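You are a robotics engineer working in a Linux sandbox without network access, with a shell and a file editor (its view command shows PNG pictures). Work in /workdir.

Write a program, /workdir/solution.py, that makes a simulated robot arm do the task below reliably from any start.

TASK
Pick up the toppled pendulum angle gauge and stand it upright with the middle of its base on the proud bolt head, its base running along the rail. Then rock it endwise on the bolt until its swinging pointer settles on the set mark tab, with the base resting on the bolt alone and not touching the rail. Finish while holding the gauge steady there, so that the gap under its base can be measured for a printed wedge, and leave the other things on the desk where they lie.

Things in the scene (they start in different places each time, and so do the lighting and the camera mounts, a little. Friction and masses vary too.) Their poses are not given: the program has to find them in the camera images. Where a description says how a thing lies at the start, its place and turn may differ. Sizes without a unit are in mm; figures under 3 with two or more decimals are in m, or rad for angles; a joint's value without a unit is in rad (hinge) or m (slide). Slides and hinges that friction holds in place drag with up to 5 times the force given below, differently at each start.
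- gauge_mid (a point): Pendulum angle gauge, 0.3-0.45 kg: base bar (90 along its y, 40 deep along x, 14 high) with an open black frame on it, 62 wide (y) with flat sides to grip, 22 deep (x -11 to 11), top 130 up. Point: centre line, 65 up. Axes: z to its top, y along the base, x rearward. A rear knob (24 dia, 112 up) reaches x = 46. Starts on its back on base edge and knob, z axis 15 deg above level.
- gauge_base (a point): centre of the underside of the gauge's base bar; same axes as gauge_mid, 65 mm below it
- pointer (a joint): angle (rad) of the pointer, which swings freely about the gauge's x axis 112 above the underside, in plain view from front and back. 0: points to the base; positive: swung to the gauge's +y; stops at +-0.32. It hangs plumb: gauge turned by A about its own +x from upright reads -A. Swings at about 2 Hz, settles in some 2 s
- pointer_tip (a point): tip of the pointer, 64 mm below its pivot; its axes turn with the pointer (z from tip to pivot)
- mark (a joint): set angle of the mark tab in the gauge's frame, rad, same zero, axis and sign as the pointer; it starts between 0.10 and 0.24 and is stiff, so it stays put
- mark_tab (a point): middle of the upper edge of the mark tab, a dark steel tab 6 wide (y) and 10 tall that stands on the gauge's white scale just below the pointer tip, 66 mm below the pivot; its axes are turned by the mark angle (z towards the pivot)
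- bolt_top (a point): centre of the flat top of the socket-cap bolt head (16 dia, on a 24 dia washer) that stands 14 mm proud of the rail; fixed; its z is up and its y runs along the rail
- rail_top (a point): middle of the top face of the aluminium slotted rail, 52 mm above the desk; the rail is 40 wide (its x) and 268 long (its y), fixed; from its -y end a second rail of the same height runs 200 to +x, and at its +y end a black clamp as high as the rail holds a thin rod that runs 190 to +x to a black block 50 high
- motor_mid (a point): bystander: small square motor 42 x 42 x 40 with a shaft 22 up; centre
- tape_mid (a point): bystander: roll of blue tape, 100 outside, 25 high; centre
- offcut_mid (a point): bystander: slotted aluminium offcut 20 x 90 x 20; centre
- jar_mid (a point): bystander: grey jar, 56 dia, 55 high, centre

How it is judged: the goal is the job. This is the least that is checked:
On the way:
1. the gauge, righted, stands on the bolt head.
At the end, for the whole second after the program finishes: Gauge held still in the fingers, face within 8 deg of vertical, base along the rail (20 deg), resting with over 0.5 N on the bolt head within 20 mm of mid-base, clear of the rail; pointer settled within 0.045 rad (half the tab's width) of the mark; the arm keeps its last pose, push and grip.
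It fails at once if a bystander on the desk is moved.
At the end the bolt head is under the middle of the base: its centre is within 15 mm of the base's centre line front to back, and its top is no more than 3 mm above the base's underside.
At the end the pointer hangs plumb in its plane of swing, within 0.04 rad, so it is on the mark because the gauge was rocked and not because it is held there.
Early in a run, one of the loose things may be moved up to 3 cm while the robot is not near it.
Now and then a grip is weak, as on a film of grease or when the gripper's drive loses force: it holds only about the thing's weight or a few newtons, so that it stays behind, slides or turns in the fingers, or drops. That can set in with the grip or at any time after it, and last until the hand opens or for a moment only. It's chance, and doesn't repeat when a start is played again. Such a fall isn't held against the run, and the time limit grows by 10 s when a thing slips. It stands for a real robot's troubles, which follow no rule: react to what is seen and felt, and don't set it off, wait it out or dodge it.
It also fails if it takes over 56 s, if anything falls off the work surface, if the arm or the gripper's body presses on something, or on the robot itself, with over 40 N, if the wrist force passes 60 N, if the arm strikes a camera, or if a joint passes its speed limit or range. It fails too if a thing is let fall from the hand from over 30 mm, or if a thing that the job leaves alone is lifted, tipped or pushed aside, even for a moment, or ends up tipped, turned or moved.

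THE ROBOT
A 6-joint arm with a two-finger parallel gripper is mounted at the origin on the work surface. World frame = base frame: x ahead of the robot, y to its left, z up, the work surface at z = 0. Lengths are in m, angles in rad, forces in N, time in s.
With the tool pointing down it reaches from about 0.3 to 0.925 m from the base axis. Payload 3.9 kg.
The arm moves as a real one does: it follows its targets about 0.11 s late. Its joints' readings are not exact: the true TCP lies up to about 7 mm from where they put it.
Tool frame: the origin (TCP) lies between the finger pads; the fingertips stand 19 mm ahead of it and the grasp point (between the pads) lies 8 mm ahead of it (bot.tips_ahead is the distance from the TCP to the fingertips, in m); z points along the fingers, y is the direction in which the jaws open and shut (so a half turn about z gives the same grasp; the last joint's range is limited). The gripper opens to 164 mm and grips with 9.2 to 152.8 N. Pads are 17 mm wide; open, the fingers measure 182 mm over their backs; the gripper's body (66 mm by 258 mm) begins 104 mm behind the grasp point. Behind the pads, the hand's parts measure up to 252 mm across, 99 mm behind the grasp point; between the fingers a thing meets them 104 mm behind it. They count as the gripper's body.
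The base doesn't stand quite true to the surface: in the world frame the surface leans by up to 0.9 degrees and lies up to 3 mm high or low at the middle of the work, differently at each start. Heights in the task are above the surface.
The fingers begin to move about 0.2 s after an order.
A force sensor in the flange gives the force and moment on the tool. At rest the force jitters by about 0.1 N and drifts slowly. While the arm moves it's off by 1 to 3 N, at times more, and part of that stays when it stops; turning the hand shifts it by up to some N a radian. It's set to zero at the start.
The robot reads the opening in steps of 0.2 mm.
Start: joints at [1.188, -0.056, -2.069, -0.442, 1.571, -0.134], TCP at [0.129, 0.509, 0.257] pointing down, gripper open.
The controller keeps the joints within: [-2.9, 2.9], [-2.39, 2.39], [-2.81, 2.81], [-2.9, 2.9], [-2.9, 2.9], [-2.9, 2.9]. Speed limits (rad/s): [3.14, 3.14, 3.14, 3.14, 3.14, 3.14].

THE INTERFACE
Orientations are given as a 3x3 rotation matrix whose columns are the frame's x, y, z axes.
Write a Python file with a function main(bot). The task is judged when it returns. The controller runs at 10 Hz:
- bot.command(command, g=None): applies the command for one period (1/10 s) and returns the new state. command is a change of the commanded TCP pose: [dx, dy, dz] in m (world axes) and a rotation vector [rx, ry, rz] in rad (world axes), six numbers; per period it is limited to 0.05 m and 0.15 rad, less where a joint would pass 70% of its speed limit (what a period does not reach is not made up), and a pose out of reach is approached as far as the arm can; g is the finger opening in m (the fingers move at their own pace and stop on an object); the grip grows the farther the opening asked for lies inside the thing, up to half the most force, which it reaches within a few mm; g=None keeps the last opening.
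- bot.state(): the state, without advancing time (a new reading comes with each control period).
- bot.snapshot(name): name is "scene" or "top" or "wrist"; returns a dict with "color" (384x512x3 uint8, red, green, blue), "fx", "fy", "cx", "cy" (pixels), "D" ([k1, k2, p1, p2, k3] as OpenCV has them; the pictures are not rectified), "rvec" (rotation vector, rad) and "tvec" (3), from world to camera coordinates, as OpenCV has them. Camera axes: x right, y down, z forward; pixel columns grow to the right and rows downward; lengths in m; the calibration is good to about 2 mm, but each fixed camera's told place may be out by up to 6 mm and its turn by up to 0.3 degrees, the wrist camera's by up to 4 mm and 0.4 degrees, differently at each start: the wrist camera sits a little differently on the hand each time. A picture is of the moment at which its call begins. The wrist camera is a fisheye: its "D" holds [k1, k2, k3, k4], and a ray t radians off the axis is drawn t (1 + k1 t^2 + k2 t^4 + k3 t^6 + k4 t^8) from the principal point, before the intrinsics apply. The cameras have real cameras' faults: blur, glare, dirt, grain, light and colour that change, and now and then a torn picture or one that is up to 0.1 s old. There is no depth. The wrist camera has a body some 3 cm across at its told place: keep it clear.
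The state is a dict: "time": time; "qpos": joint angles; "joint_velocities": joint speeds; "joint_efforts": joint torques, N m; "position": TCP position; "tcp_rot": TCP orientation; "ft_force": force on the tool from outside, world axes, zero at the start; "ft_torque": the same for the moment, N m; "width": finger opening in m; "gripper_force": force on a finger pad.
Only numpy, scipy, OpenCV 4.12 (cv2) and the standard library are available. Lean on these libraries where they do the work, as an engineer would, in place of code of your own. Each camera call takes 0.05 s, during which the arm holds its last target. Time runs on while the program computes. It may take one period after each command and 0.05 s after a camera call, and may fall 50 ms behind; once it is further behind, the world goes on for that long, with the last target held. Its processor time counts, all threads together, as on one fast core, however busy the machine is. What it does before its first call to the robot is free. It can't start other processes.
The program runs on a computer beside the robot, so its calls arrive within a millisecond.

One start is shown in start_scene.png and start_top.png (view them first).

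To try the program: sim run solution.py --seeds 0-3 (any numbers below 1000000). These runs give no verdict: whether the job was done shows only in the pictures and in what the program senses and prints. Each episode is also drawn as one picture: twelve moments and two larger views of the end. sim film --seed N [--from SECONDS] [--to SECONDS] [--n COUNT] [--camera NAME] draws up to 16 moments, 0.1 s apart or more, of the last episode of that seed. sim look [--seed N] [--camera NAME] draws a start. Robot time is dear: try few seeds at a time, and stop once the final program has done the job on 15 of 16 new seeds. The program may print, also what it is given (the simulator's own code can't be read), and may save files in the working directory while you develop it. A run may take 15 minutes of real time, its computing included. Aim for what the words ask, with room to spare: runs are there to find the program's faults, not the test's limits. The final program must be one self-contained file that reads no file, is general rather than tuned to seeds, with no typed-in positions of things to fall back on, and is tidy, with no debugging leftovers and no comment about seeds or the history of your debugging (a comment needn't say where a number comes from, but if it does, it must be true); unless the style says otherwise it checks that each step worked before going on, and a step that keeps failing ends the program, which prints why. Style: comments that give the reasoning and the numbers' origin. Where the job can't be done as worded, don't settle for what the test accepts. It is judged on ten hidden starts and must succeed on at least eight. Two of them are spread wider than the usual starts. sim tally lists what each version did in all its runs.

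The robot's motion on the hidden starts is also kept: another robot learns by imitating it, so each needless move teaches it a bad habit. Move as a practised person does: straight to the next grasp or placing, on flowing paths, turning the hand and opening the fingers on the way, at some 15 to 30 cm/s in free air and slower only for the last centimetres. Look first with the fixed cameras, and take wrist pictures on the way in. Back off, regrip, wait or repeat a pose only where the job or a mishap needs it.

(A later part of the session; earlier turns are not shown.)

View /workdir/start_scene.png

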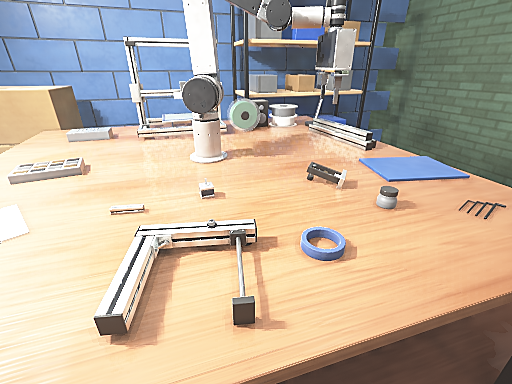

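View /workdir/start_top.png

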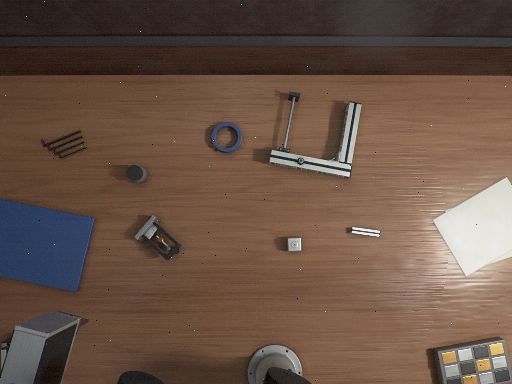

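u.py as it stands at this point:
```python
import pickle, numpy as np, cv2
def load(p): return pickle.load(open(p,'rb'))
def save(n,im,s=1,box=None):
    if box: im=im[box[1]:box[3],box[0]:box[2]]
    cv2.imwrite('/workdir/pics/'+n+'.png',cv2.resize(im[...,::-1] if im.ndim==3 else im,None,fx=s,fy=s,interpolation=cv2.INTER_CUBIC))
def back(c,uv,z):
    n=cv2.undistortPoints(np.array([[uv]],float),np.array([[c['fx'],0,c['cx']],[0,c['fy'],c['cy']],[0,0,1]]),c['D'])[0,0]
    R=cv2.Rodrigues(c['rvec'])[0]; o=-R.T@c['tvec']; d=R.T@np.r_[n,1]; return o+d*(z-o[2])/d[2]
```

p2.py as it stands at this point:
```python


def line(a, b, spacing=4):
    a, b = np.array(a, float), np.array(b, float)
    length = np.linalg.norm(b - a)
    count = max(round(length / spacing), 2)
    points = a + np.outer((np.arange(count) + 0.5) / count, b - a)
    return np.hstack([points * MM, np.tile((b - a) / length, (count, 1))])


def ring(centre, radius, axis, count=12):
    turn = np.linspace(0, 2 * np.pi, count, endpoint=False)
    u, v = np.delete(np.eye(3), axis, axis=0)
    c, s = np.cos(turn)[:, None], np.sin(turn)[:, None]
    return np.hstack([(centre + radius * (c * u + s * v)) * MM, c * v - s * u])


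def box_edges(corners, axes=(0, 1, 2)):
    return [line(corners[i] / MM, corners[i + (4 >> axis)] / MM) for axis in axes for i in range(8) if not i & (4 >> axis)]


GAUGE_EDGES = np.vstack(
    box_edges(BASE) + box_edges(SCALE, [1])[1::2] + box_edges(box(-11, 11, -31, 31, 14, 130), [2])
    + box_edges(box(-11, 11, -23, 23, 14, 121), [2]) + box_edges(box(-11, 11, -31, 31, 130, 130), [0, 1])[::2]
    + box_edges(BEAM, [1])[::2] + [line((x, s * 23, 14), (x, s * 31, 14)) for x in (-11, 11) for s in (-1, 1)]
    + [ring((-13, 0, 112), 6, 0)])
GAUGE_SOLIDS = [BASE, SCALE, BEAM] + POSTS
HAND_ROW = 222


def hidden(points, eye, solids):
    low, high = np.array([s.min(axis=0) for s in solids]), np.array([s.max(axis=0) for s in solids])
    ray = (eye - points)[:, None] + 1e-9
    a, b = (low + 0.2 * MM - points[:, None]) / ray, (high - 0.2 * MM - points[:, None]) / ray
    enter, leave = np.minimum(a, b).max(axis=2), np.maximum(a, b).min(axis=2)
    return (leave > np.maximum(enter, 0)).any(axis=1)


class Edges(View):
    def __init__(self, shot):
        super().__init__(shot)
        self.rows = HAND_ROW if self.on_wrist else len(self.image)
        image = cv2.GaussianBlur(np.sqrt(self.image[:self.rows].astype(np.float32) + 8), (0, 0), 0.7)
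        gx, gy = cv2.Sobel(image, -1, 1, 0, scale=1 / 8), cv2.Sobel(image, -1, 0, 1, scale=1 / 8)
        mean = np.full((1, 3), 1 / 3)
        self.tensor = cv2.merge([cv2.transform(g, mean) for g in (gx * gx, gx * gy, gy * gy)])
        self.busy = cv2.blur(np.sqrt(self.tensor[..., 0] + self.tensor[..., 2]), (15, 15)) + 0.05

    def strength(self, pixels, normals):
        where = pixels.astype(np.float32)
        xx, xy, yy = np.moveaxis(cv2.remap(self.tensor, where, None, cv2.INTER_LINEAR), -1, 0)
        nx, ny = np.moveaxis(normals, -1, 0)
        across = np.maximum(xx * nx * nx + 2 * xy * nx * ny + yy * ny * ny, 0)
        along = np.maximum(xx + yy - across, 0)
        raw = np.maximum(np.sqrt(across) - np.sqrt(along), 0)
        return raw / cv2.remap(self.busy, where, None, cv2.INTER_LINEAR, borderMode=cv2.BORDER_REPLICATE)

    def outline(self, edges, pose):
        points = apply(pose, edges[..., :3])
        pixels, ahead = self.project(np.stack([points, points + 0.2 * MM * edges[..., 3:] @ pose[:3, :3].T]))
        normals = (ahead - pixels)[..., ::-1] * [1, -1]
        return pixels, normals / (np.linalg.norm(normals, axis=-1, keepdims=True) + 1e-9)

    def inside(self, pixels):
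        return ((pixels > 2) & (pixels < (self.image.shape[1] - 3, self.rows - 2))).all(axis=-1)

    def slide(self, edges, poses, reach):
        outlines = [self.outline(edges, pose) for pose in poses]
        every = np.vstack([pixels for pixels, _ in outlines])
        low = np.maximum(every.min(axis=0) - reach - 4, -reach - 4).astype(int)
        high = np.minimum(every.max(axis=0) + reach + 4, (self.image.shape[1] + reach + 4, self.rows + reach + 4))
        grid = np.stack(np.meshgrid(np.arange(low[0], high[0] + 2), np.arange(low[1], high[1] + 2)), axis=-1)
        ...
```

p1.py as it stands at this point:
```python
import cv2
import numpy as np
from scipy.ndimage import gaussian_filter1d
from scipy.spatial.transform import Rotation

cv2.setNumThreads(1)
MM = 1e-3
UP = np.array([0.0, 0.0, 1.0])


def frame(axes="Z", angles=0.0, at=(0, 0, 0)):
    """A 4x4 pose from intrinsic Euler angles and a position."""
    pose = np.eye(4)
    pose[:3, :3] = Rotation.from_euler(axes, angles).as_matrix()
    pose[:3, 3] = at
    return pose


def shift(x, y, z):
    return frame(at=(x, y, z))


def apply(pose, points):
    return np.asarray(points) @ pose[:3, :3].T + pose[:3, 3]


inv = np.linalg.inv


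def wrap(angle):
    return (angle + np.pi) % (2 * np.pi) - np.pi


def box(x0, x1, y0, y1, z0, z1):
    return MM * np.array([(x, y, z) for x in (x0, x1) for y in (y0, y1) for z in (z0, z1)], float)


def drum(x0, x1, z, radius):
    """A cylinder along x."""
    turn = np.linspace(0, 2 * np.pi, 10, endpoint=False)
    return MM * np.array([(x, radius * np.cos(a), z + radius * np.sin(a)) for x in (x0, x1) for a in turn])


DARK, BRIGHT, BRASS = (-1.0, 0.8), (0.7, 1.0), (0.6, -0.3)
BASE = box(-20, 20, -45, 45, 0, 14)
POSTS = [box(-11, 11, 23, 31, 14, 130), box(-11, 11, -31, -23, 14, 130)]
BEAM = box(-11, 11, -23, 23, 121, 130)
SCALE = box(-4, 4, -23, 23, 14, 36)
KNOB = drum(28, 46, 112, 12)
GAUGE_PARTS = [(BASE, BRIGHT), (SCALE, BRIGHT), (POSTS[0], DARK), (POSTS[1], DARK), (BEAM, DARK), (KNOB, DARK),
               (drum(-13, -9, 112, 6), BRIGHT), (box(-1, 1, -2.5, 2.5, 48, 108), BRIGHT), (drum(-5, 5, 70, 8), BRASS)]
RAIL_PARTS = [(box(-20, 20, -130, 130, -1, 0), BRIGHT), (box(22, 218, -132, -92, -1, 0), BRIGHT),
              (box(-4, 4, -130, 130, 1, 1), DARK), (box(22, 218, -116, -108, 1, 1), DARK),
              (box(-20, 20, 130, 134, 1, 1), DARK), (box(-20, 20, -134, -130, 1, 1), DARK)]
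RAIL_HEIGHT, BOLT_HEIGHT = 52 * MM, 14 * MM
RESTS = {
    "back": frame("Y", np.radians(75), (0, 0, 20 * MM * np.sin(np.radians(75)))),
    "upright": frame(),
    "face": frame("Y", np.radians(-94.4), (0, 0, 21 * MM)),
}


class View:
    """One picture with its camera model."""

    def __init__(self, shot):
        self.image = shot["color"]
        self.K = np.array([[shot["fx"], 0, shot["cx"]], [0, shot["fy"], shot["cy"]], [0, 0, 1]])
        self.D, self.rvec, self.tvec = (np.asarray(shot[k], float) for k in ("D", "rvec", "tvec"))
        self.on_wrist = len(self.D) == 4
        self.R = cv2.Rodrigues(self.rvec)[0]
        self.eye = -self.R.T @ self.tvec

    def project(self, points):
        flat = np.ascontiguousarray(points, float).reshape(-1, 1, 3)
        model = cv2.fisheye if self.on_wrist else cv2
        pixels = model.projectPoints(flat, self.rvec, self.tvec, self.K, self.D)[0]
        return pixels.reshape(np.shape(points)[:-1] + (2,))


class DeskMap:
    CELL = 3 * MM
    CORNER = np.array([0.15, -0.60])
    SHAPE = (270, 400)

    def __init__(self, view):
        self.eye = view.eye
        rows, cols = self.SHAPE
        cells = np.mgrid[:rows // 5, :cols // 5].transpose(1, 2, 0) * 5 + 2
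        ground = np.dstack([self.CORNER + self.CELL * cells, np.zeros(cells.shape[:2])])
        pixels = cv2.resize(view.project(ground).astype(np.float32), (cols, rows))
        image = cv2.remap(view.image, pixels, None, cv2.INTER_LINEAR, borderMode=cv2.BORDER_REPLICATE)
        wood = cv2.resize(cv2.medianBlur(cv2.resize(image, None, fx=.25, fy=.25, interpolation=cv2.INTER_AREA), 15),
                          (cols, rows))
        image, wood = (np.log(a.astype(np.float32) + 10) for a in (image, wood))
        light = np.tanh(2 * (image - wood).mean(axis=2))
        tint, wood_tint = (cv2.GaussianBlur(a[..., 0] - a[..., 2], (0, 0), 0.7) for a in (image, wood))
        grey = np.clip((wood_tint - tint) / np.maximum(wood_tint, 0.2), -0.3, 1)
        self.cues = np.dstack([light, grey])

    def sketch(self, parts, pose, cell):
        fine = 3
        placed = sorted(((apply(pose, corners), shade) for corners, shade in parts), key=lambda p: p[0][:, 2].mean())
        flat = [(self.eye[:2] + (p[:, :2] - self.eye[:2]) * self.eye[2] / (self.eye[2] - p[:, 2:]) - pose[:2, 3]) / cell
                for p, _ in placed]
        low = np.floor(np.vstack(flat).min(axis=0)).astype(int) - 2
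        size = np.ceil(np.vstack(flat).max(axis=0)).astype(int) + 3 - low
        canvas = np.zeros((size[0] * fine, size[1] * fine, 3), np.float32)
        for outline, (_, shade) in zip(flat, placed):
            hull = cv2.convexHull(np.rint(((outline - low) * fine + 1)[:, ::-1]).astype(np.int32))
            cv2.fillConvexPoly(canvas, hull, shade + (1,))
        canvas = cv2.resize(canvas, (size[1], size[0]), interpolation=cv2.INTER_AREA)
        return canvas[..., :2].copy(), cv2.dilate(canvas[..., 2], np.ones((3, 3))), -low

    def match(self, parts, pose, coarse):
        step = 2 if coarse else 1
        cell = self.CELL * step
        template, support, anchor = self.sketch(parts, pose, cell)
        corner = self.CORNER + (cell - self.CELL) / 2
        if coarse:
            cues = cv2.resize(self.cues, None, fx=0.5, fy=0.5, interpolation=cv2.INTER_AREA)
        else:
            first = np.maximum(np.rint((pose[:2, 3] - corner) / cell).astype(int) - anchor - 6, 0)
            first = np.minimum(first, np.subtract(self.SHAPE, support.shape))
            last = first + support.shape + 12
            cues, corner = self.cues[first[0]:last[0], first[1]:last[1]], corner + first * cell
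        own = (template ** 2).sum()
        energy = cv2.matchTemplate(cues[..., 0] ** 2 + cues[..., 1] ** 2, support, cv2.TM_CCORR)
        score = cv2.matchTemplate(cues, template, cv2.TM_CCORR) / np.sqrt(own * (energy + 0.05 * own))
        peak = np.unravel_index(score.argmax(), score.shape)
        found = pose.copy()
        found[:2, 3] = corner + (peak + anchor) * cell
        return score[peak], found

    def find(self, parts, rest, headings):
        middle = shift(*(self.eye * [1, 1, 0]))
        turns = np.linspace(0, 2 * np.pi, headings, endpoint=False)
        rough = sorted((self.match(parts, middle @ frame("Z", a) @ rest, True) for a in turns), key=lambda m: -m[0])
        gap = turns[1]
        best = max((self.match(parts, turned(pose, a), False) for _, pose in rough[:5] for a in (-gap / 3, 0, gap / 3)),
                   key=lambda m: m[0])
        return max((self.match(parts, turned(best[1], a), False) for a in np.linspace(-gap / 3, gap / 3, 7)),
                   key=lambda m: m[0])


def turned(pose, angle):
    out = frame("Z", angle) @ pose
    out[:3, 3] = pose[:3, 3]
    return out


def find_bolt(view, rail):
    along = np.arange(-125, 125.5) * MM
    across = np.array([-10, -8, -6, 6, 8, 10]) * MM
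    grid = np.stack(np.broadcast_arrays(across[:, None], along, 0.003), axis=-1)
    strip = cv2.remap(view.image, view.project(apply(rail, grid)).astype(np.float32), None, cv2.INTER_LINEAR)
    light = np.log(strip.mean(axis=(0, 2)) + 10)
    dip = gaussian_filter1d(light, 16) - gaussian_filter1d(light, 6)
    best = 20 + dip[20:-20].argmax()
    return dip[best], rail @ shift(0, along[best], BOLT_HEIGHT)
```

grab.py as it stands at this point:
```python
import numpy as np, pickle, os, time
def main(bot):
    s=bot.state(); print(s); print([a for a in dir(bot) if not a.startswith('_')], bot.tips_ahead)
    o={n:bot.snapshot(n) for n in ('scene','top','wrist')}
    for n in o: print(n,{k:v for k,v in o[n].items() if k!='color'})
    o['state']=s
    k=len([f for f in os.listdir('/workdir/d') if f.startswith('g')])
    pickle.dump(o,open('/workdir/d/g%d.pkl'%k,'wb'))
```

```bash
cd /workdir; python3 - <<'E'
s=open('p2.py').read()
s=s[:s.index('    def slide')]
s+='''    def search(self, edges, poses, reach):
        xx, xy, yy = cv2.split(cv2.resize(self.tensor / self.busy[..., None] ** 2, None, fx=0.5, fy=0.5,
                                          interpolation=cv2.INTER_AREA))
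        size = reach // 2
        maps = []
        for double in np.arange(8) * np.pi / 4:
            lined_up = np.maximum((xx - yy) * float(np.cos(double)) + xy * float(2 * np.sin(double)), 0)
            vote = lined_up / (lined_up + 2)
            maps.append(np.pad(vote - cv2.blur(vote, (9, 9)), size))
        windows = sliding_window_view(np.array(maps), (2 * size + 1,) * 2, axis=(1, 2))
        best = (-np.inf,)
        for pose in poses:
            pixels, normals = self.outline(edges, pose)
            seen = self.inside(pixels)
            col, row = (pixels[seen].T / 2).astype(int)
            bins = np.rint(np.arctan2(normals[seen, 1], normals[seen, 0]) * 8 / np.pi).astype(int) % 8
            votes = windows[bins, row, col].sum(axis=0)
            if votes.max() > best[0]:
                best = votes.max(), pose, 2.0 * (np.array(np.unravel_index(votes.argmax(), votes.shape))[::-1] - size)
        return best[1:]

    def fit(self, edges, solids, guess, axes, spread, reach, trials=(np.zeros(6),), screen=None):
        def moved(change):
            step = shift(*change[:3])
            step[:3, :3] = Rotation.from_rotvec(change[3:]).as_matrix()
            return axes @ step @ inv(axes) @ guess

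        def visible(pose):
            keep = ~hidden(edges[:, :3], apply(inv(pose), self.eye), solids)
            keep &= (apply(pose, edges[:, :3]) - self.eye) @ self.R[2] > 0.05
            if screen is not None:
                keep &= ~hidden(apply(inv(screen) @ pose, edges[:, :3]), apply(inv(screen), self.eye), [GAUGE_HULL])
            return edges[keep]

        shown = visible(guess)
        if len(shown) < 25 or self.inside(self.outline(shown, guess)[0]).sum() < 25:
            return 0.0, guess
        ...
'''
s=s[:s.index('        ...\n')]
s+='''        poses = [moved(np.array(t)) for t in trials]
        index, offset = self.search(shown, poses, reach)
        change, pose = np.array(trials[index], float), poses[index]
        aim = self.outline(shown, pose)[0] + offset
        steps = np.arange(-4, 4.1, 0.5)
        for band in (None, None, 3, 2, 1.5, 1, 1):
            if band == 3:
                shown = visible(pose)
            pixels, normals = self.outline(shown, pose)
            if band is None:
                miss, weight = ((aim - pixels) * normals).sum(axis=1), np.ones(len(shown))
            else:
                profile = self.strength(pixels[:, None] + steps[:, None] * normals[:, None], normals[:, None])
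                peak = np.clip((profile * np.exp(-0.25 * (steps / band) ** 2)).argmax(axis=1), 1, len(steps) - 2)
                a, b, c = (profile[np.arange(len(peak)), peak + k] for k in (-1, 0, 1))
                miss = steps[peak] + np.clip(0.25 * (a - c) / np.minimum(a - 2 * b + c, -1e-3), -0.5, 0.5)
                weight = b * b / (b * b + 1) / (1 + (miss / band) ** 2) * self.inside(pixels)
            nudged = self.project([apply(moved(change + 1e-4 * e), shown[:, :3]) for e in np.eye(6)])
            slope = ((nudged - pixels) * normals).sum(axis=2) / 1e-4
            prior = (2.0 / np.array(spread)) ** 2
            change += np.linalg.solve(slope * weight @ slope.T + np.diag(prior), slope * weight @ miss - prior * change)
            pose = moved(change)
        return weight.sum() / max(self.inside(pixels).sum(), 60), pose
'''
s=s.replace('''        best = (-np.inf,)
        for pose in poses:''','''        best = (-np.inf,)
        for index, pose in enumerate(poses):''').replace("best = votes.max(), pose,","best = votes.max(), index,")
s=s.replace("HAND_ROW = 222","GAUGE_HULL = box(-22, 22, -47, 47, -2, 132)\nHAND_ROW = 222")
open('p2.py','w').write(s)
s=open('p1.py').read().replace("from scipy.ndimage","from numpy.lib.stride_tricks import sliding_window_view\nfrom scipy.ndimage").replace("22, 218","22, 226")
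open('p1.py','w').write(s)
E
cat >> u.py <<'E'
def overlay(L,v,items,S=5,pad=15,size=None):
    im=cv2.resize(v.image,None,fx=S,fy=S,interpolation=cv2.INTER_CUBIC); al=[]
    for e,sol,P,col in items:
        if sol: e=e[~L.hidden(e[:,:3],L.apply(L.inv(P),v.eye),sol)]
        px=v.project(L.apply(P,e[:,:3])); al.append(px)
        for p in px: cv2.circle(im,tuple(np.rint((p+.5)*S-.5).astype(int).tolist()),1,col,-1)
    al=np.vstack(al); al=al[(al[:,1]<v.rows)&(al[:,1]>0)&(al[:,0]>0)&(al[:,0]<512)]
    if not len(al): al=np.array([[0,0],[511,230]])
    c=(al.min(0)+al.max(0))/2; h=(al.max(0)-al.min(0)).max()/2+pad
    out=cv2.getRectSubPix(im,(int(2*h*S),)*2,tuple(c*S))
    return cv2.resize(out,(size,size),interpolation=cv2.INTER_AREA) if size else out
def grid(ims,n):
    ims=list(ims)+[np.zeros_like(ims[0])]*(-len(ims)%n)
    return np.vstack([np.hstack(ims[r:r+n]) for r in range(0,len(ims),n)])
E
cat p1.py p2.py > lib.py; cat > t2.py <<'E'
import lib as L; from lib import *; from u import *; import time
np.set_printoptions(precision=4,suppress=True,linewidth=200)
ims=[]
for f,g,idx in (('ex1','g0',[0,1,2,3]),('ex2','g1',[0,1])):
    log,p=load('d/%s.pkl'%f); s,G=DeskMap(View(load('d/%s.pkl'%g)['top'])).find(GAUGE_PARTS,RESTS['back'],24); print(G[:3,3])
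    for i in idx:
        t=time.process_time(); v=Edges(p[i]['wrist']); t1=time.process_time()
        q,P=v.fit(GAUGE_EDGES,GAUGE_SOLIDS,G,shift(*apply(G,[0,0,.065])),[.03,.03,.004,.012,.012,.2],44,[(0,0,0,0,0,a) for a in np.linspace(-.24,.24,9)])
        print(round(q,2),apply(P,[0,0,.065]),Rotation.from_matrix(P[:3,:3]).as_euler('ZYX'),t1-t,time.process_time()-t1)
        ex=np.vstack([ring((-5,0,70),8,0),line((0,0,48),(0,0,49)),line((0,-23,46),(0,23,46))])
        ims.append(overlay(L,v,[(GAUGE_EDGES,GAUGE_SOLIDS,P,(0,255,0)),(ex,None,P,(255,0,0))],size=640))
save('m',grid(ims,3))
E
python3 t2.py
```

View /workdir/pics/m.png

```text
[0.474  0.276  0.0193]
0.43 [0.5205 0.3022 0.0342] [0.5362 1.3148 0.0045] 0.005388012000000053 0.01732513400000002
0.51 [0.5211 0.3017 0.0334] [0.563  1.3147 0.0293] 0.0034476050000000757 0.015097150999999975
0.3 [0.5406 0.2933 0.0369] [ 0.5284  1.3094 -0.0088] 0.0025021839999999074 0.013995182000000161
0.3 [0.5421 0.2932 0.0384] [ 0.5397  1.3123 -0.0032] 0.002232861000000197 0.013360745999999812
[0.447  0.165  0.0193]
0.48 [0.4932 0.2152 0.0338] [1.0474 1.3112 0.0004] 0.0032606059999999992 0.016449309999999828
0.44 [0.4951 0.2162 0.033 ] [1.0595 1.3125 0.0067] 0.002701732999999873 0.016103939000000178
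```

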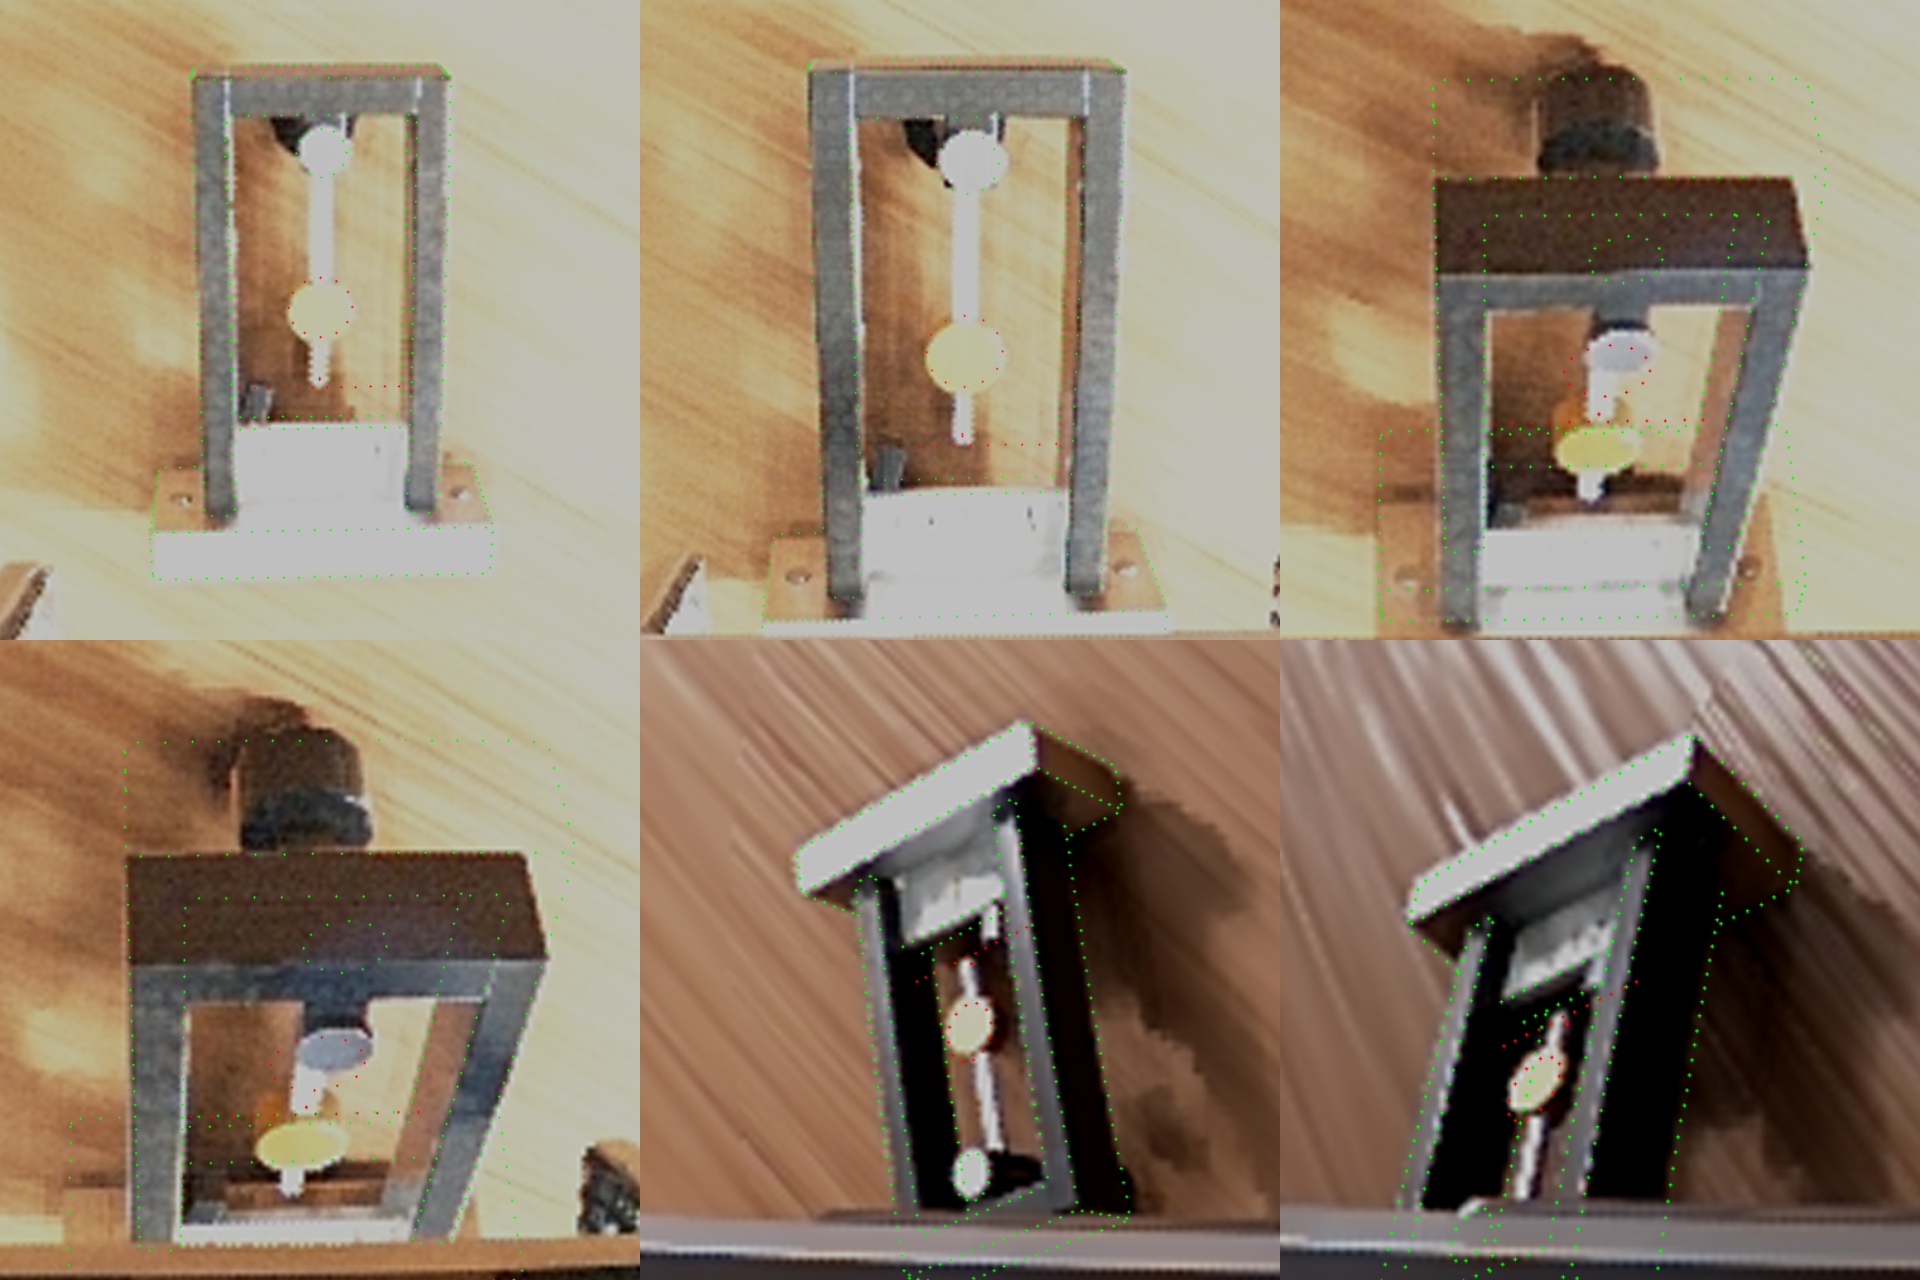

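```bash
cd /workdir; python3 - <<'E'
s=open('p2.py').read()
a=s.index('    def search')
s=s[:a]+'''    def votes(self):
        xx, xy, yy = cv2.split(cv2.resize(self.tensor / self.busy[..., None] ** 2, None, fx=0.5, fy=0.5,
                                          interpolation=cv2.INTER_AREA))
        maps = []
        for double in np.arange(8) * np.pi / 4:
            lined_up = np.maximum((xx - yy) * float(np.cos(double)) + xy * float(2 * np.sin(double)), 0)
            vote = lined_up / (lined_up + 2)
            maps.append(np.pad(vote - cv2.blur(vote, (9, 9)), ((0, 1), (0, 1))))
        return maps

    def search(self, edges, poses, offsets):
        maps = np.vstack(self.votes())
        ...
'''
s=s[:s.index("        maps = np.vstack(self.votes())")]+'''        maps = np.array(self.votes())
        _, rows, cols = maps.shape
        scores = []
        for pose in poses:
            pixels, normals = self.outline(edges, pose)
            slope = (self.project(apply(pose, edges[:, :3]) + MM * np.eye(3)[:, None]) - pixels) / MM
            col = np.clip((pixels[:, 0] + offsets @ slope[..., 0]) / 2, -1, cols - 1).astype(np.int32)
            row = np.clip((pixels[:, 1] + offsets @ slope[..., 1]) / 2, -1, rows - 1).astype(np.int32)
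            bins = np.rint(np.arctan2(normals[:, 1], normals[:, 0]) * 8 / np.pi).astype(int) % 8
            scores.append(maps[bins, row, col].sum(axis=1))
        return np.unravel_index(np.argmax(scores), np.shape(scores))

    def fit(self, edges, solids, guess, axes, spread, reach, screen=None):
        unaxes = inv(axes) @ guess

        def moved(change):
            step = np.eye(4)
            step[:3, :3], step[:3, 3] = cv2.Rodrigues(change[3:])[0], change[:3]
            return axes @ step @ unaxes

        def visible(pose):
            keep = ~hidden(edges[:, :3], apply(inv(pose), self.eye), solids)
            keep &= (apply(pose, edges[:, :3]) - self.eye) @ self.R[2] > 0.05
            if screen is not None:
                keep &= ~hidden(apply(inv(screen) @ pose, edges[:, :3]), apply(inv(screen), self.eye), [GAUGE_HULL])
            return edges[keep]

        def grid(reaches, step):
            ticks = [np.arange(-round(r / step), round(r / step) + 1) * step for r in reaches]
            return np.stack(np.meshgrid(*ticks), axis=-1).reshape(-1, 3)

        shown = visible(guess)
        if len(shown) < 25 or self.inside(self.outline(shown, guess)[0]).sum() < 25:
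            return 0.0, guess
        pixel = np.linalg.norm(axes[:3, 3] - self.eye) / self.K[0, 0]
        offsets, turns = grid(reach[:3], 2 * pixel), grid(reach[3:], 0.06)
        turn, offset = self.search(shown[::2], [moved(np.r_[0, 0, 0, t]) for t in turns], offsets @ axes[:3, :3].T)
        change = np.r_[offsets[offset], turns[turn]]
        pose = moved(change)
        shown = visible(pose)
        if len(shown) < 25:
            return 0.0, guess
        steps = np.arange(-4, 4.1, 0.5)
        prior = (2.0 / np.array(spread)) ** 2
        for band in (3, 2, 2, 1.5, 1, 1):
            pixels, normals = self.outline(shown, pose)
            profile = self.strength(pixels[:, None] + steps[:, None] * normals[:, None], normals[:, None])
            peak = np.clip((profile * np.exp(-0.25 * (steps / band) ** 2)).argmax(axis=1), 1, len(steps) - 2)
            a, b, c = (profile[np.arange(len(peak)), peak + k] for k in (-1, 0, 1))
            miss = steps[peak] + np.clip(0.25 * (a - c) / np.minimum(a - 2 * b + c, -1e-3), -0.5, 0.5)
            weight = b * b / (b * b + 1) / (1 + (miss / band) ** 2) * self.inside(pixels)
            nudged = self.project([apply(moved(change + 1e-4 * e), shown[:, :3]) for e in np.eye(6)])
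            slope = ((nudged - pixels) * normals).sum(axis=2) / 1e-4
            change += np.linalg.solve(slope * weight @ slope.T + np.diag(prior), slope * weight @ miss - prior * change)
            pose = moved(change)
        return weight.sum() / max(self.inside(pixels).sum(), 60), pose
'''
s=s.replace("return maps","return np.array(maps)").replace("np.array(self.votes())","self.votes()")
open('p2.py','w').write(s)
s=open('t2.py').read().replace("44,[(0,0,0,0,0,a) for a in np.linspace(-.24,.24,9)])","[.036,.036,0,0,0,.18])").replace("[0,1,2,3])","[0,1,2,3,4])")
open('t2.py','w').write(s)
E
sed -i '/sliding_window_view/d' p1.py; cat p1.py p2.py > lib.py; python3 t2.py
```

```text
[0.474  0.276  0.0193]
0.44 [0.5205 0.3022 0.0342] [0.5373 1.3149 0.0054] 0.009924012000000149 0.05957651599999991
0.51 [0.5212 0.3017 0.0333] [0.5607 1.3139 0.0273] 0.007627033999999977 0.07929964599999995
0.44 [0.522  0.2823 0.0318] [0.5405 1.3035 0.0037] 0.002752622000000038 0.05841797800000004
0.53 [0.5232 0.2827 0.034 ] [0.5454 1.3047 0.0119] 0.0045647129999999425 0.259755231
0.51 [0.5236 0.2823 0.0351] [0.5569 1.3105 0.0222] 0.01602516399999998 0.43100280599999996
[0.447  0.165  0.0193]
0.48 [0.4932 0.2151 0.0336] [1.0482 1.3112 0.0004] 0.00406184800000009 0.031031331999999967
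0.43 [0.4951 0.216  0.033 ] [1.0563 1.3131 0.0044] 0.0034352679999996028 0.029704713000000105
```

```bash
cd /workdir; python3 - <<'E'
s=open('p2.py').read()
s=s.replace("def votes(self):","def votes(self, shrink):").replace("None, fx=0.5, fy=0.5,\n                                          interpolation","None,\n                                          fx=1 / shrink, fy=1 / shrink, interpolation")
s=s.replace("def search(self, edges, poses, offsets):\n        maps = self.votes()","def search(self, edges, poses, offsets, shrink):\n        maps = self.votes(shrink)")
s=s.replace("]) / 2, -1,","]) / shrink, -1,")
s=s.replace("offsets, turns = grid(reach[:3], 2 * pixel)","shrink = int(np.clip(np.ceil(max(reach[:3]) / pixel / 15), 2, 4))\n        offsets, turns = grid(reach[:3], shrink * pixel)")
s=s.replace("self.search(shown[::2], [moved(np.r_[0, 0, 0, t]) for t in turns], offsets @ axes[:3, :3].T)","self.search(shown[::2], [moved(np.r_[0, 0, 0, t]) for t in turns],\n                                   offsets @ axes[:3, :3].T, shrink)")
s=s.replace("GAUGE_HULL =",'''RAIL_SOLIDS = [box(-20, 20, -134, 134, -52, 0), box(20, 226, -132, -92, -52, 0)]
RAIL_EDGES = np.vstack(
    [line((x, -130, 0), (x, 130, 0), 8) for x in (-20, -4, 4, 20)]
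    + [line((24, y, 0), (222, y, 0), 8) for y in (-132, -116, -108, -92)]
    + [line((-20, y, 0), (20, y, 0)) for y in (-134, -130, 130, 134)] + [line((226, -132, 0), (226, -92, 0))])
BOLT_EDGES = np.vstack([ring((0, 0, 14), 8, 2, 16), ring((0, 0, 1), 12, 2, 20)])
PIVOT = shift(0, 0, 112 * MM)
TAB_EDGES = [line((0, y, -66), (0, y, -75), 1) for y in (-3, 3)] + [line((0, -2.5, -66), (0, 2.5, -66), 1)]
POINTER_EDGES = [line((0, y, -54), (0, y, -64), 1) for y in (-1.7, 1.7)] + [ring((-5, 0, -44), 8, 0, 28)]
ANGLES = np.arange(-0.34, 0.3401, 0.004)
GAUGE_HULL =''')
s+='''
    def sweep(self, groups, gauge):
        edges = np.vstack(groups)
        turns = Rotation.from_rotvec(np.outer(ANGLES, (1, 0, 0))).as_matrix().transpose(0, 2, 1)
        swung = np.concatenate([edges[:, :3] @ turns + PIVOT[:3, 3], edges[:, 3:] @ turns], axis=2)
        pixels, normals = self.outline(swung, gauge)
        covered = hidden(swung[..., :3].reshape(-1, 3), apply(inv(gauge), self.eye), GAUGE_SOLIDS)
        strength = self.strength(pixels, normals) * self.inside(pixels) * ~covered.reshape(len(ANGLES), -1)
        return strength / (strength + 1)
'''
open('p2.py','w').write(s)
E
cat > p3.py <<'E'


SHOULDER, UPPER_ARM, FOREARM, SIDE_OFFSET, WRIST, FLANGE_TO_TCP = 0.2735, 0.423, 0.3556, 0.0704, 0.2226, 0.2862
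JOINT_LOW = np.array([-2.0, -1.2, -2.68, -2.84, 0.35, -2.85])
JOINT_HIGH = np.array([2.0, 1.9, -0.30, 2.84, 2.80, 2.85])
FINGERS_DOWN = np.diag([1.0, -1.0, -1.0])


def hand_pose(coords):
    coords = np.asarray(coords, float)
    pose = np.tile(np.eye(4), coords.shape[:-1] + (1, 1))
    pose[..., :3, :3] = Rotation.from_euler("ZXY", coords[..., 3:]).as_matrix() @ FINGERS_DOWN
    pose[..., :3, 3] = coords[..., :3]
    return pose


def joints(poses):
    centre = poses[..., :3, 3] - FLANGE_TO_TCP * poses[..., :3, 2]
    radius = np.maximum(np.hypot(centre[..., 0], centre[..., 1]), 2 * SIDE_OFFSET)
    q1 = np.arctan2(centre[..., 1], centre[..., 0]) - np.arcsin(SIDE_OFFSET / radius)
    c, s = np.cos(q1)[..., None], np.sin(q1)[..., None]
    out = c * poses[..., 0, :3] + s * poses[..., 1, :3]
    side = c * poses[..., 1, :3] - s * poses[..., 0, :3]
    lean = np.arctan2(-poses[..., 2, 2], out[..., 2])
    x = np.sqrt(radius ** 2 - SIDE_OFFSET ** 2) - WRIST * np.sin(lean)
    z = centre[..., 2] - SHOULDER - WRIST * np.cos(lean)
    bend = np.arccos(np.clip((x * x + z * z - UPPER_ARM ** 2 - FOREARM ** 2) / (2 * UPPER_ARM * FOREARM), -1, 1))
    q2 = np.arctan2(x, z) - np.arctan2(FOREARM * np.sin(bend), UPPER_ARM + FOREARM * np.cos(bend))
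    q5, q6 = np.arccos(np.clip(-side[..., 2], -1, 1)), np.arctan2(-side[..., 0], -side[..., 1])
    return np.stack([q1, q2, -bend, lean - q2 - bend, q5, q6], axis=-1)


def reachable(poses, slack=0.0):
    q = joints(poses)
    wrist_height = SHOULDER + UPPER_ARM * np.cos(q[..., 1]) + FOREARM * np.cos(q[..., 1] - q[..., 2])
    return ((q > JOINT_LOW - slack) & (q < JOINT_HIGH + slack)).all(axis=-1) & (wrist_height > 0.14 - slack / 4)


def hand_coords(pose):
    yaw, roll, pitch = Rotation.from_matrix(pose[:3, :3] @ FINGERS_DOWN).as_euler("ZXY")
    q = joints(pose)
    return np.r_[pose[:3, 3], q[0] - q[5] + wrap(yaw - q[0] + q[5]), roll, pitch]


def raised(coords, height):
    return coords + [0, 0, height, 0, 0, 0]


class Path:
    RAMP = 0.35

    def __init__(self, corners, first_speed=0.3, last_speed=0.06):
        degree = min(2, len(corners) - 1)
        knots = np.r_[[0] * degree, np.linspace(0, 1, len(corners) - degree + 1), [1] * degree]
        self.points = BSpline(knots, np.array(corners), degree)(np.linspace(0, 1, 150))
        poses = hand_pose(self.points)
        lengths = np.linalg.norm(np.diff(self.points[:, :3], axis=0), axis=1)
        self.gone = np.r_[0, np.cumsum(lengths)]
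        speed = np.minimum(0.28, np.minimum(first_speed + 4 * self.gone[1:],
                                            last_speed + 1.6 * (self.gone[-1] - self.gone[1:])))
        turn = np.linalg.norm(np.diff(self.points[:, 3:], axis=0), axis=1)
        swing = np.abs(np.diff(joints(poses), axis=0)).max(axis=1)
        self.clock = np.r_[0, np.cumsum(np.max([lengths / speed, turn / 1.25, swing / 1.6], axis=0) + 1e-6)]
        self.feasible = reachable(poses, 0.04).all() and swing.max() < 1

    def at(self, time):
        point = np.array([np.interp(time, self.clock, column) for column in self.points.T])
        return point, self.gone[-1] - np.interp(time, self.clock, self.gone)


class Failed(Exception):
    pass


class Slipped(Exception):
    pass


class Arm:
    def __init__(self, bot):
        self.bot = bot
        self.state = bot.state()
        self.target = hand_coords(self.pose)
        self.correction = np.zeros(6)

    @property
    def pose(self):
        pose = np.eye(4)
        pose[:3, :3], pose[:3, 3] = self.state["tcp_rot"], self.state["position"]
        return pose

    def step(self, coords=None, opening=None):
        coords = self.target if coords is None else coords
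        turn = Rotation.from_matrix(hand_pose(coords)[:3, :3] @ hand_pose(self.target)[:3, :3].T).as_rotvec()
        self.state = self.bot.command(np.r_[coords[:3] - self.target[:3], turn], opening)
        self.target = coords
        if np.linalg.norm(self.state["position"] - coords[:3]) > 0.07:
            raise Failed("the arm does not follow its path")

    def follow(self, path, opening=None, gate=0.0):
        if not path.feasible:
            raise Failed("no path within the arm's joint ranges")
        self.correction, applied = np.zeros(6), np.zeros(6)
        time, pace, left = 0.0, 0.0, path.gone[-1]
        while True:
            owed = self.correction - applied
            size = max(np.linalg.norm(owed[:3]) / 0.008, np.linalg.norm(owed[3:]) / 0.02)
            if time >= path.clock[-1] and size < 1e-3:
                return
            applied = applied + owed / max(size, 1)
            pace = 0.0 if left < gate and size > 1.5 else min(pace + 0.1 / path.RAMP, 1.0)
            time += 0.1 * min(pace, 0.3 + np.sqrt(max(path.clock[-1] - time, 0) / 0.5))
            point, left = path.at(time)
            self.step(point + applied, opening)
            yield left

    def move(self, path, opening=None):
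        for _ in self.follow(path, opening):
            pass

    def look(self, camera):
        shot = self.bot.snapshot(camera)
        return Edges(shot)


GRIP_HEIGHT = 75 * MM
OPENING = 0.086
SQUEEZE = 0.045


def grip_pose(slant, camera_low):
    side = -1 if camera_low else 1
    z = np.array([np.cos(slant), 0, -np.sin(slant)])
    x = side * np.sign(np.cos(slant)) * np.array([np.sin(slant), 0, np.cos(slant)])
    pose = np.eye(4)
    pose[:3, :3] = np.column_stack([x, np.cross(z, x), z])
    pose[:3, 3] = GRIP_HEIGHT * UP - 8 * MM * z
    return pose


def approach_path(start, grasp, camera_low):
    end = hand_coords(grasp)
    way = -grasp[:3, 2] if camera_low else UP
    near, far = (end + np.r_[d * way, 0, 0, 0] for d in (0.075, 0.19))
    if not camera_low:
        near[5] *= 0.6
        far[5] = 0
    return Path([start, far, near, end], last_speed=0.05)


def carry_path(start, seat):
    end = hand_coords(seat)
    up, over = raised(start, 0.14), raised(end, 0.075)
    return Path([start, raised(start, 0.05), up, over, raised(end, 0.03), end], first_speed=0.1, last_speed=0.03)


def plan(start, gauge, bolt):
    options = []
    for degrees in range(20, 76, 5):
        for low in (True, False):
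            grip = grip_pose(np.radians(degrees), low)
            if not reachable(gauge @ grip):
                continue
            for turn in (0, np.pi):
                for skew in (0, -0.12, 0.12):
                    seat = bolt @ frame("Z", turn + skew)
                    if reachable(np.array([seat @ frame("X", a) @ grip for a in (0, -0.25)])).all():
                        natural = low == (turn > 0)
                        cost = abs(degrees - 45) / 30 + 2 * (not low) + 6 * abs(skew) + 1.5 * (not natural)
                        options.append((cost, grip, low, frame("Z", turn + skew)))
    for _, grip, low, heading in sorted(options, key=lambda o: o[0])[:12]:
        if (approach_path(start, gauge @ grip, low).feasible
                and carry_path(hand_coords(gauge @ grip), bolt @ heading @ grip).feasible):
            return grip, low, heading


def main(bot):
    arm = Arm(bot)
    top = View(bot.snapshot("top"))
    desk = DeskMap(top)
    _, rail = desk.find(RAIL_PARTS, shift(0, 0, RAIL_HEIGHT), 48)
    _, bolt = find_bolt(top, rail)
    _, gauge = desk.find(GAUGE_PARTS, RESTS["back"], 24)
    on_rail = inv(rail) @ bolt
    grip, low, heading = plan(arm.target, gauge, bolt)
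    print(arm.state["time"], low, grip[:3, 2], heading[0, :2])
    looks = [0.22, 0.16, 0.11, 0.075, 0.04]
    planned = hand_coords(gauge @ grip)
    for left in arm.follow(approach_path(arm.target, gauge @ grip, low), OPENING, 0.08):
        if looks and left < looks[0]:
            looks = [d for d in looks if d < left]
            view = arm.look("wrist")
            q, pose = view.fit(GAUGE_EDGES, GAUGE_SOLIDS, gauge, shift(*apply(gauge, (0, 0, .065))),
                               [.03, .03, .005, .012, .012, .2], [.036, .036, 0, 0, 0, .12])
            note("gauge", q, pose)
            if q > 0.33:
                gauge = pose
                arm.correction = hand_coords(gauge @ grip) - planned
                arm.correction[4] = 0
    arm.step(opening=SQUEEZE)
    for _ in range(10):
        arm.step()
        if arm.state["gripper_force"] > 30:
            break
    held = inv(grip)
    path = carry_path(arm.target, bolt @ heading @ shift(0, 0, .008) @ grip)
    planned = path.points[-1]
    looks = [path.gone[-1] - 0.04, 0.25, 0.15, 0.09, 0.05, 0.025, 0.008]
    for left in arm.follow(path):
        if looks and left < looks[0]:
            looks = [d for d in looks if d < left]
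            view = arm.look("wrist")
            tool = arm.pose
            q, pose = view.fit(GAUGE_EDGES, GAUGE_SOLIDS, tool @ held, tool @ shift(0, 0, .008),
                               [.01, .005, .01, .01, .1, .01], [.008, .005, .008, 0, .06, 0])
            note("held", q, pose)
            if q > 0.33:
                held = inv(tool) @ pose
            if left < 0.2:
                edges = np.vstack([RAIL_EDGES, BOLT_EDGES + np.r_[on_rail[:2, 3], 0, 0, 0, 0]])
                q, pose = view.fit(edges, RAIL_SOLIDS, rail, shift(*bolt[:3, 3]), [.015, .015, .005, .01, .01, .03],
                                   [.02, .02, 0, 0, 0, 0], tool @ held)
                note("rail", q, pose)
                if q > 0.3:
                    rail = pose
                    bolt = rail @ on_rail
            seat = frame("Z", np.arctan2(bolt[1, 0], bolt[0, 0]), bolt[:3, 3]) @ heading
            arm.correction = hand_coords(seat @ shift(0, 0, .008) @ inv(held)) - planned
    arm.step()
    arm.step()
    f0 = arm.state["ft_force"][2]
    for i in range(40):
        arm.step(raised(arm.target, -.0005))
        s = arm.state
        print(i, round(arm.target[2] * 1e3, 2), round(s['position'][2] * 1e3, 2), s['ft_force'].round(2), s['ft_torque'].round(3))
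        if s["ft_force"][2] - f0 > 4:
            break
    for i in range(10):
        arm.step()
        s = arm.state
        print(i, round(arm.target[2] * 1e3, 2), round(s['position'][2] * 1e3, 2), s['ft_force'].round(2), s['ft_torque'].round(3))
    arm.move(Path([arm.target, raised(arm.target, .005)]))
    g = hand_pose(arm.target) @ held
    arm.move(Path([arm.target, hand_coords(g @ frame("X", -.17) @ inv(held))]))
    for i in range(10):
        arm.step()
        arm.look("wrist")
        note("held", 0, arm.pose @ held)
E
sed -i 's/^from scipy.ndimage/from scipy.interpolate import BSpline\nfrom scipy.ndimage/' p1.py
cat > dbg.py <<'E'


import pickle, os, time as _t
LOG=dict(states=[],shots=[],notes=[])
def note(kind,q,pose,*a):
    LOG['notes'].append((kind,q,pose,len(LOG['shots'])-1,a))
    print('%5.2f %s q=%.2f'%(LOG['states'][-1]['time'] if LOG['states'] else 0,kind,q),(pose[:3,3]*1e3).round(1),Rotation.from_matrix(pose[:3,:3]).as_euler('ZYX').round(3),*a)
class Spy:
    def __init__(s,b): s.b=b; s.tips_ahead=b.tips_ahead
    def state(s): return s.b.state()
    def command(s,c,g=None):
        st=s.b.command(c,g); LOG['states'].append(dict(st,cmd=c,g=g)); return st
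    def snapshot(s,n):
        o=s.b.snapshot(n); LOG['shots'].append((n,o,LOG['states'][-1] if LOG['states'] else None)); return o
_main=main
def main(bot):
    try: _main(Spy(bot))
    finally:
        k=len([f for f in os.listdir('/workdir/d') if f.startswith('r')])
        pickle.dump(LOG,open('/workdir/d/r%d.pkl'%k,'wb')); print('log',k)
E
cat p1.py p2.py p3.py > lib.py; cat lib.py dbg.py > dev.py; sim run dev.py --seeds 4
```

```text
seed 4: ran (16.96 s, 0.21 s of it while the program computed)
  peaks (forces smoothed over 0.04 s; joint_speed as a share of its limit): {'wrist_N': 5.53, 'joint_speed': 0.37}
  printed:
    0.0 True [ 0.70710678  0.         -0.70710678] [-1.0000000e+00 -1.2246468e-16]
     2.26 gauge q=0.23 [523.4 283.3  17. ] [-1.229  1.31   0.002]
     2.51 gauge q=0.31 [524.4 283.7  13. ] [-1.224  1.308  0.003]
     2.76 gauge q=0.49 [539.7 281.5  11.8] [-1.248  1.309 -0.014]
     3.01 gauge q=0.51 [539.3 282.5  10. ] [-1.245  1.308 -0.012]
     3.26 gauge q=0.51 [539.  282.   10.3] [-1.256  1.306 -0.025]
     4.81 held q=0.31 [538.3 282.9  27. ] [-1.254  1.26  -0.027]
     5.86 held q=0.08 [575.  147.8 136.5] [-2.001  0.833 -0.008]
     6.51 held q=0.05 [567.6  19.9 137.8] [-2.635  0.429 -0.004]
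     6.51 rail q=0.18 [532.4 -75.8  49.8] [-0.205  0.002  0.001]
     6.96 held q=0.09 [543.9 -55.1 139.7] [-3.059  0.144 -0.   ]
     6.96 rail q=0.32 [529.1 -88.8  51.6] [-0.212 -0.003  0.003]
     7.31 held q=0.11 [536.  -97.2 130.9] [ 2.95e+00  4.40e-02 -1.00e-03]
     7.31 rail q=0.56 [528.3 -85.1  49.8] [-0.207  0.002 -0.005]
     7.66 held q=0.16 [521.2 -94.   88.6] [ 2.935 -0.094  0.   ]
     7.66 rail q=0.57 [527.2 -85.   48.2] [-0.202  0.009 -0.009]
     8.01 held q=0.22 [528.6 -95.6  76.8] [2.938e+00 1.300e-02 2.000e-03]
     8.01 rail q=0.64 [527.3 -85.3  48.4] [-0.201  0.013 -0.009]
    0 150.67 151.31 [2.51 3.49 1.6 ] [-0.264 -1.68  -0.082]
    1 150.17 150.86 [2.41 3.42 1.14] [-0.278 -1.701 -0.096]
    2 149.67 150.33 [2.37 3.05 1.15] [-0.276 -1.703 -0.088]
    3 149.17 149.82 [2.62 3.19 1.46] [-0.278 -1.694 -0.068]
    4 148.67 149.31 [2.35 3.3  1.45] [-0.266 -1.685 -0.083]
    5 148.17 148.81 [2.35 3.43 1.57] [-0.271 -1.689 -0.097]
    6 147.67 148.31 [2.42 3.37 1.77] [-0.281 -1.688 -0.077]
    7 147.17 147.81 [2.53 3.25 1.69] [-0.271 -1.702 -0.085]
    8 146.67 147.31 [2.23 3.12 1.78] [-0.263 -1.686 -0.085]
    9 146.17 146.81 [2.32 3.17 1.73] [-0.28  -1.697 -0.079]
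    10 145.67 146.31 [2.8  3.13 1.73] [-0.286 -1.697 -0.091]
    11 145.17 145.82 [2.53 3.08 1.33] [-0.277 -1.697 -0.087]
    12 144.67 145.31 [2.69 3.03 1.56] [-0.264 -1.707 -0.081]
    13 144.17 144.81 [2.53 3.04 1.52] [-0.273 -1.696 -0.087]
    14 143.67 144.31 [2.41 3.45 1.24] [-0.27  -1.693 -0.086]
    15 143.17 143.81 [2.41 3.44 1.4 ] [-0.267 -1.701 -0.084]
    16 142.67 143.31 [2.26 3.37 1.43] [-0.259 -1.692 -0.083]
    17 142.17 142.82 [2.44 3.32 1.17] [-0.275 -1.699 -0.092]
    18 141.67 142.31 [2.05 3.33 1.51] [-0.276 -1.689 -0.091]
    19 141.17 141.81 [2.49 3.29 1.32] [-0.247 -1.694 -0.089]
    20 140.67 141.31 [2.31 3.41 1.49] [-0.265 -1.694 -0.106]
    21 140.17 140.81 [2.19 3.4  1.39] [-0.268 -1.693 -0.081]
    22 139.67 140.31 [2.27 3.46 1.42] [-0.277 -1.678 -0.095]
    23 139.17 139.81 [2.33 3.64 1.54] [-0.26  -1.69  -0.104]
    24 138.67 139.31 [2.33 3.76 1.53] [-0.27  -1.69  -0.093]
    25 138.17 138.81 [2.25 3.54 1.6 ] [-0.258 -1.683 -0.1  ]
    26 137.67 138.31 [2.16 3.65 1.7 ] [-0.262 -1.69  -0.094]
    27 137.17 137.81 [2.11 3.49 1.47] [-0.272 -1.683 -0.09 ]
    28 136.67 137.31 [2.27 3.64 1.62] [-0.269 -1.683 -0.102]
    29 136.17 136.81 [2.1  3.6  1.44] [-0.268 -1.693 -0.098]
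    30 135.67 136.31 [2.59 3.85 1.3 ] [-0.256 -1.692 -0.094]
    31 135.17 135.81 [2.47 3.67 1.34] [-0.272 -1.702 -0.087]
    32 134.67 135.31 [2.62 3.5  1.49] [-0.264 -1.693 -0.078]
    33 134.17 134.81 [2.51 3.5  1.66] [-0.268 -1.707 -0.101]
    34 133.67 134.31 [2.44 3.5  1.21] [-0.272 -1.704 -0.094]
    35 133.17 133.82 [2.66 3.67 1.43] [-0.277 -1.703 -0.095]
    36 132.67 133.31 [2.73 4.05 1.35] [-0.264 -1.708 -0.089]
    37 132.17 132.82 [2.69 3.54 1.58] [-0.266 -1.699 -0.089]
    38 131.67 132.31 [2.71 3.56 1.37] [-0.25  -1.698 -0.091]
    39 131.17 131.81 [2.48 3.59 1.23] [-0.263 -1.7   -0.096]
    0 131.17 131.4 [2.47 3.85 1.34] [-0.262 -1.706 -0.085]
    1 131.17 131.33 [2.52 3.8  1.48] [-0.273 -1.705 -0.092]
    2 131.17 131.33 [2.47 3.7  1.5 ] [-0.269 -1.702 -0.09 ]
    3 131.17 131.33 [2.4  3.58 1.41] [-0.265 -1.696 -0.098]
    4 131.17 131.33 [2.3  3.49 1.4 ] [-0.263 -1.69  -0.094]
    5 131.17 131.33 [2.61 3.67 1.45] [-0.266 -1.695 -0.09 ]
    6 131.17 131.33 [2.46 3.74 1.39] [-0.273 -1.682 -0.095]
    7 131.17 131.33 [2.47 3.49 1.36] [-0.264 -1.688 -0.093]
    8 131.17 131.33 [2.44 3.67 1.42] [-0.271 -1.699 -0.088]
    9 131.17 131.33 [2.55 3.64 1.53] [-0.272 -1.691 -0.093]
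    14.26 held q=0.00 [525.4 -95.7  56. ] [ 2.94e+00  1.00e-03 -1.64e-01]
    14.41 held q=0.00 [525.6 -95.2  55.9] [ 2.94e+00  1.00e-03 -1.69e-01]
    14.56 held q=0.00 [525.6 -95.1  55.8] [ 2.94e+00  1.00e-03 -1.70e-01]
    14.71 held q=0.00 [525.6 -95.   55.7] [ 2.94e+00  1.00e-03 -1.70e-01]
    14.86 held q=0.00 [525.6 -95.   55.7] [ 2.94e+00  1.00e-03 -1.70e-01]
    15.01 held q=0.00 [525.6 -95.   55.7] [ 2.94e+00  1.00e-03 -1.70e-01]
    15.16 held q=0.00 [525.6 -95.   55.7] [ 2.94e+00  1.00e-03 -1.70e-01]
    15.31 held q=0.00 [525.6 -95.   55.7] [ 2.94e+00  1.00e-03 -1.70e-01]
    15.46 held q=0.00 [525.6 -95.   55.7] [ 2.94e+00  1.00e-03 -1.70e-01]
    15.61 held q=0.00 [525.6 -95.   55.7] [ 2.94e+00  1.00e-03 -1.70e-01]
    log 0
seed 4 drawn, picture: /workdir/pics/film_5_4.png
1 run
```

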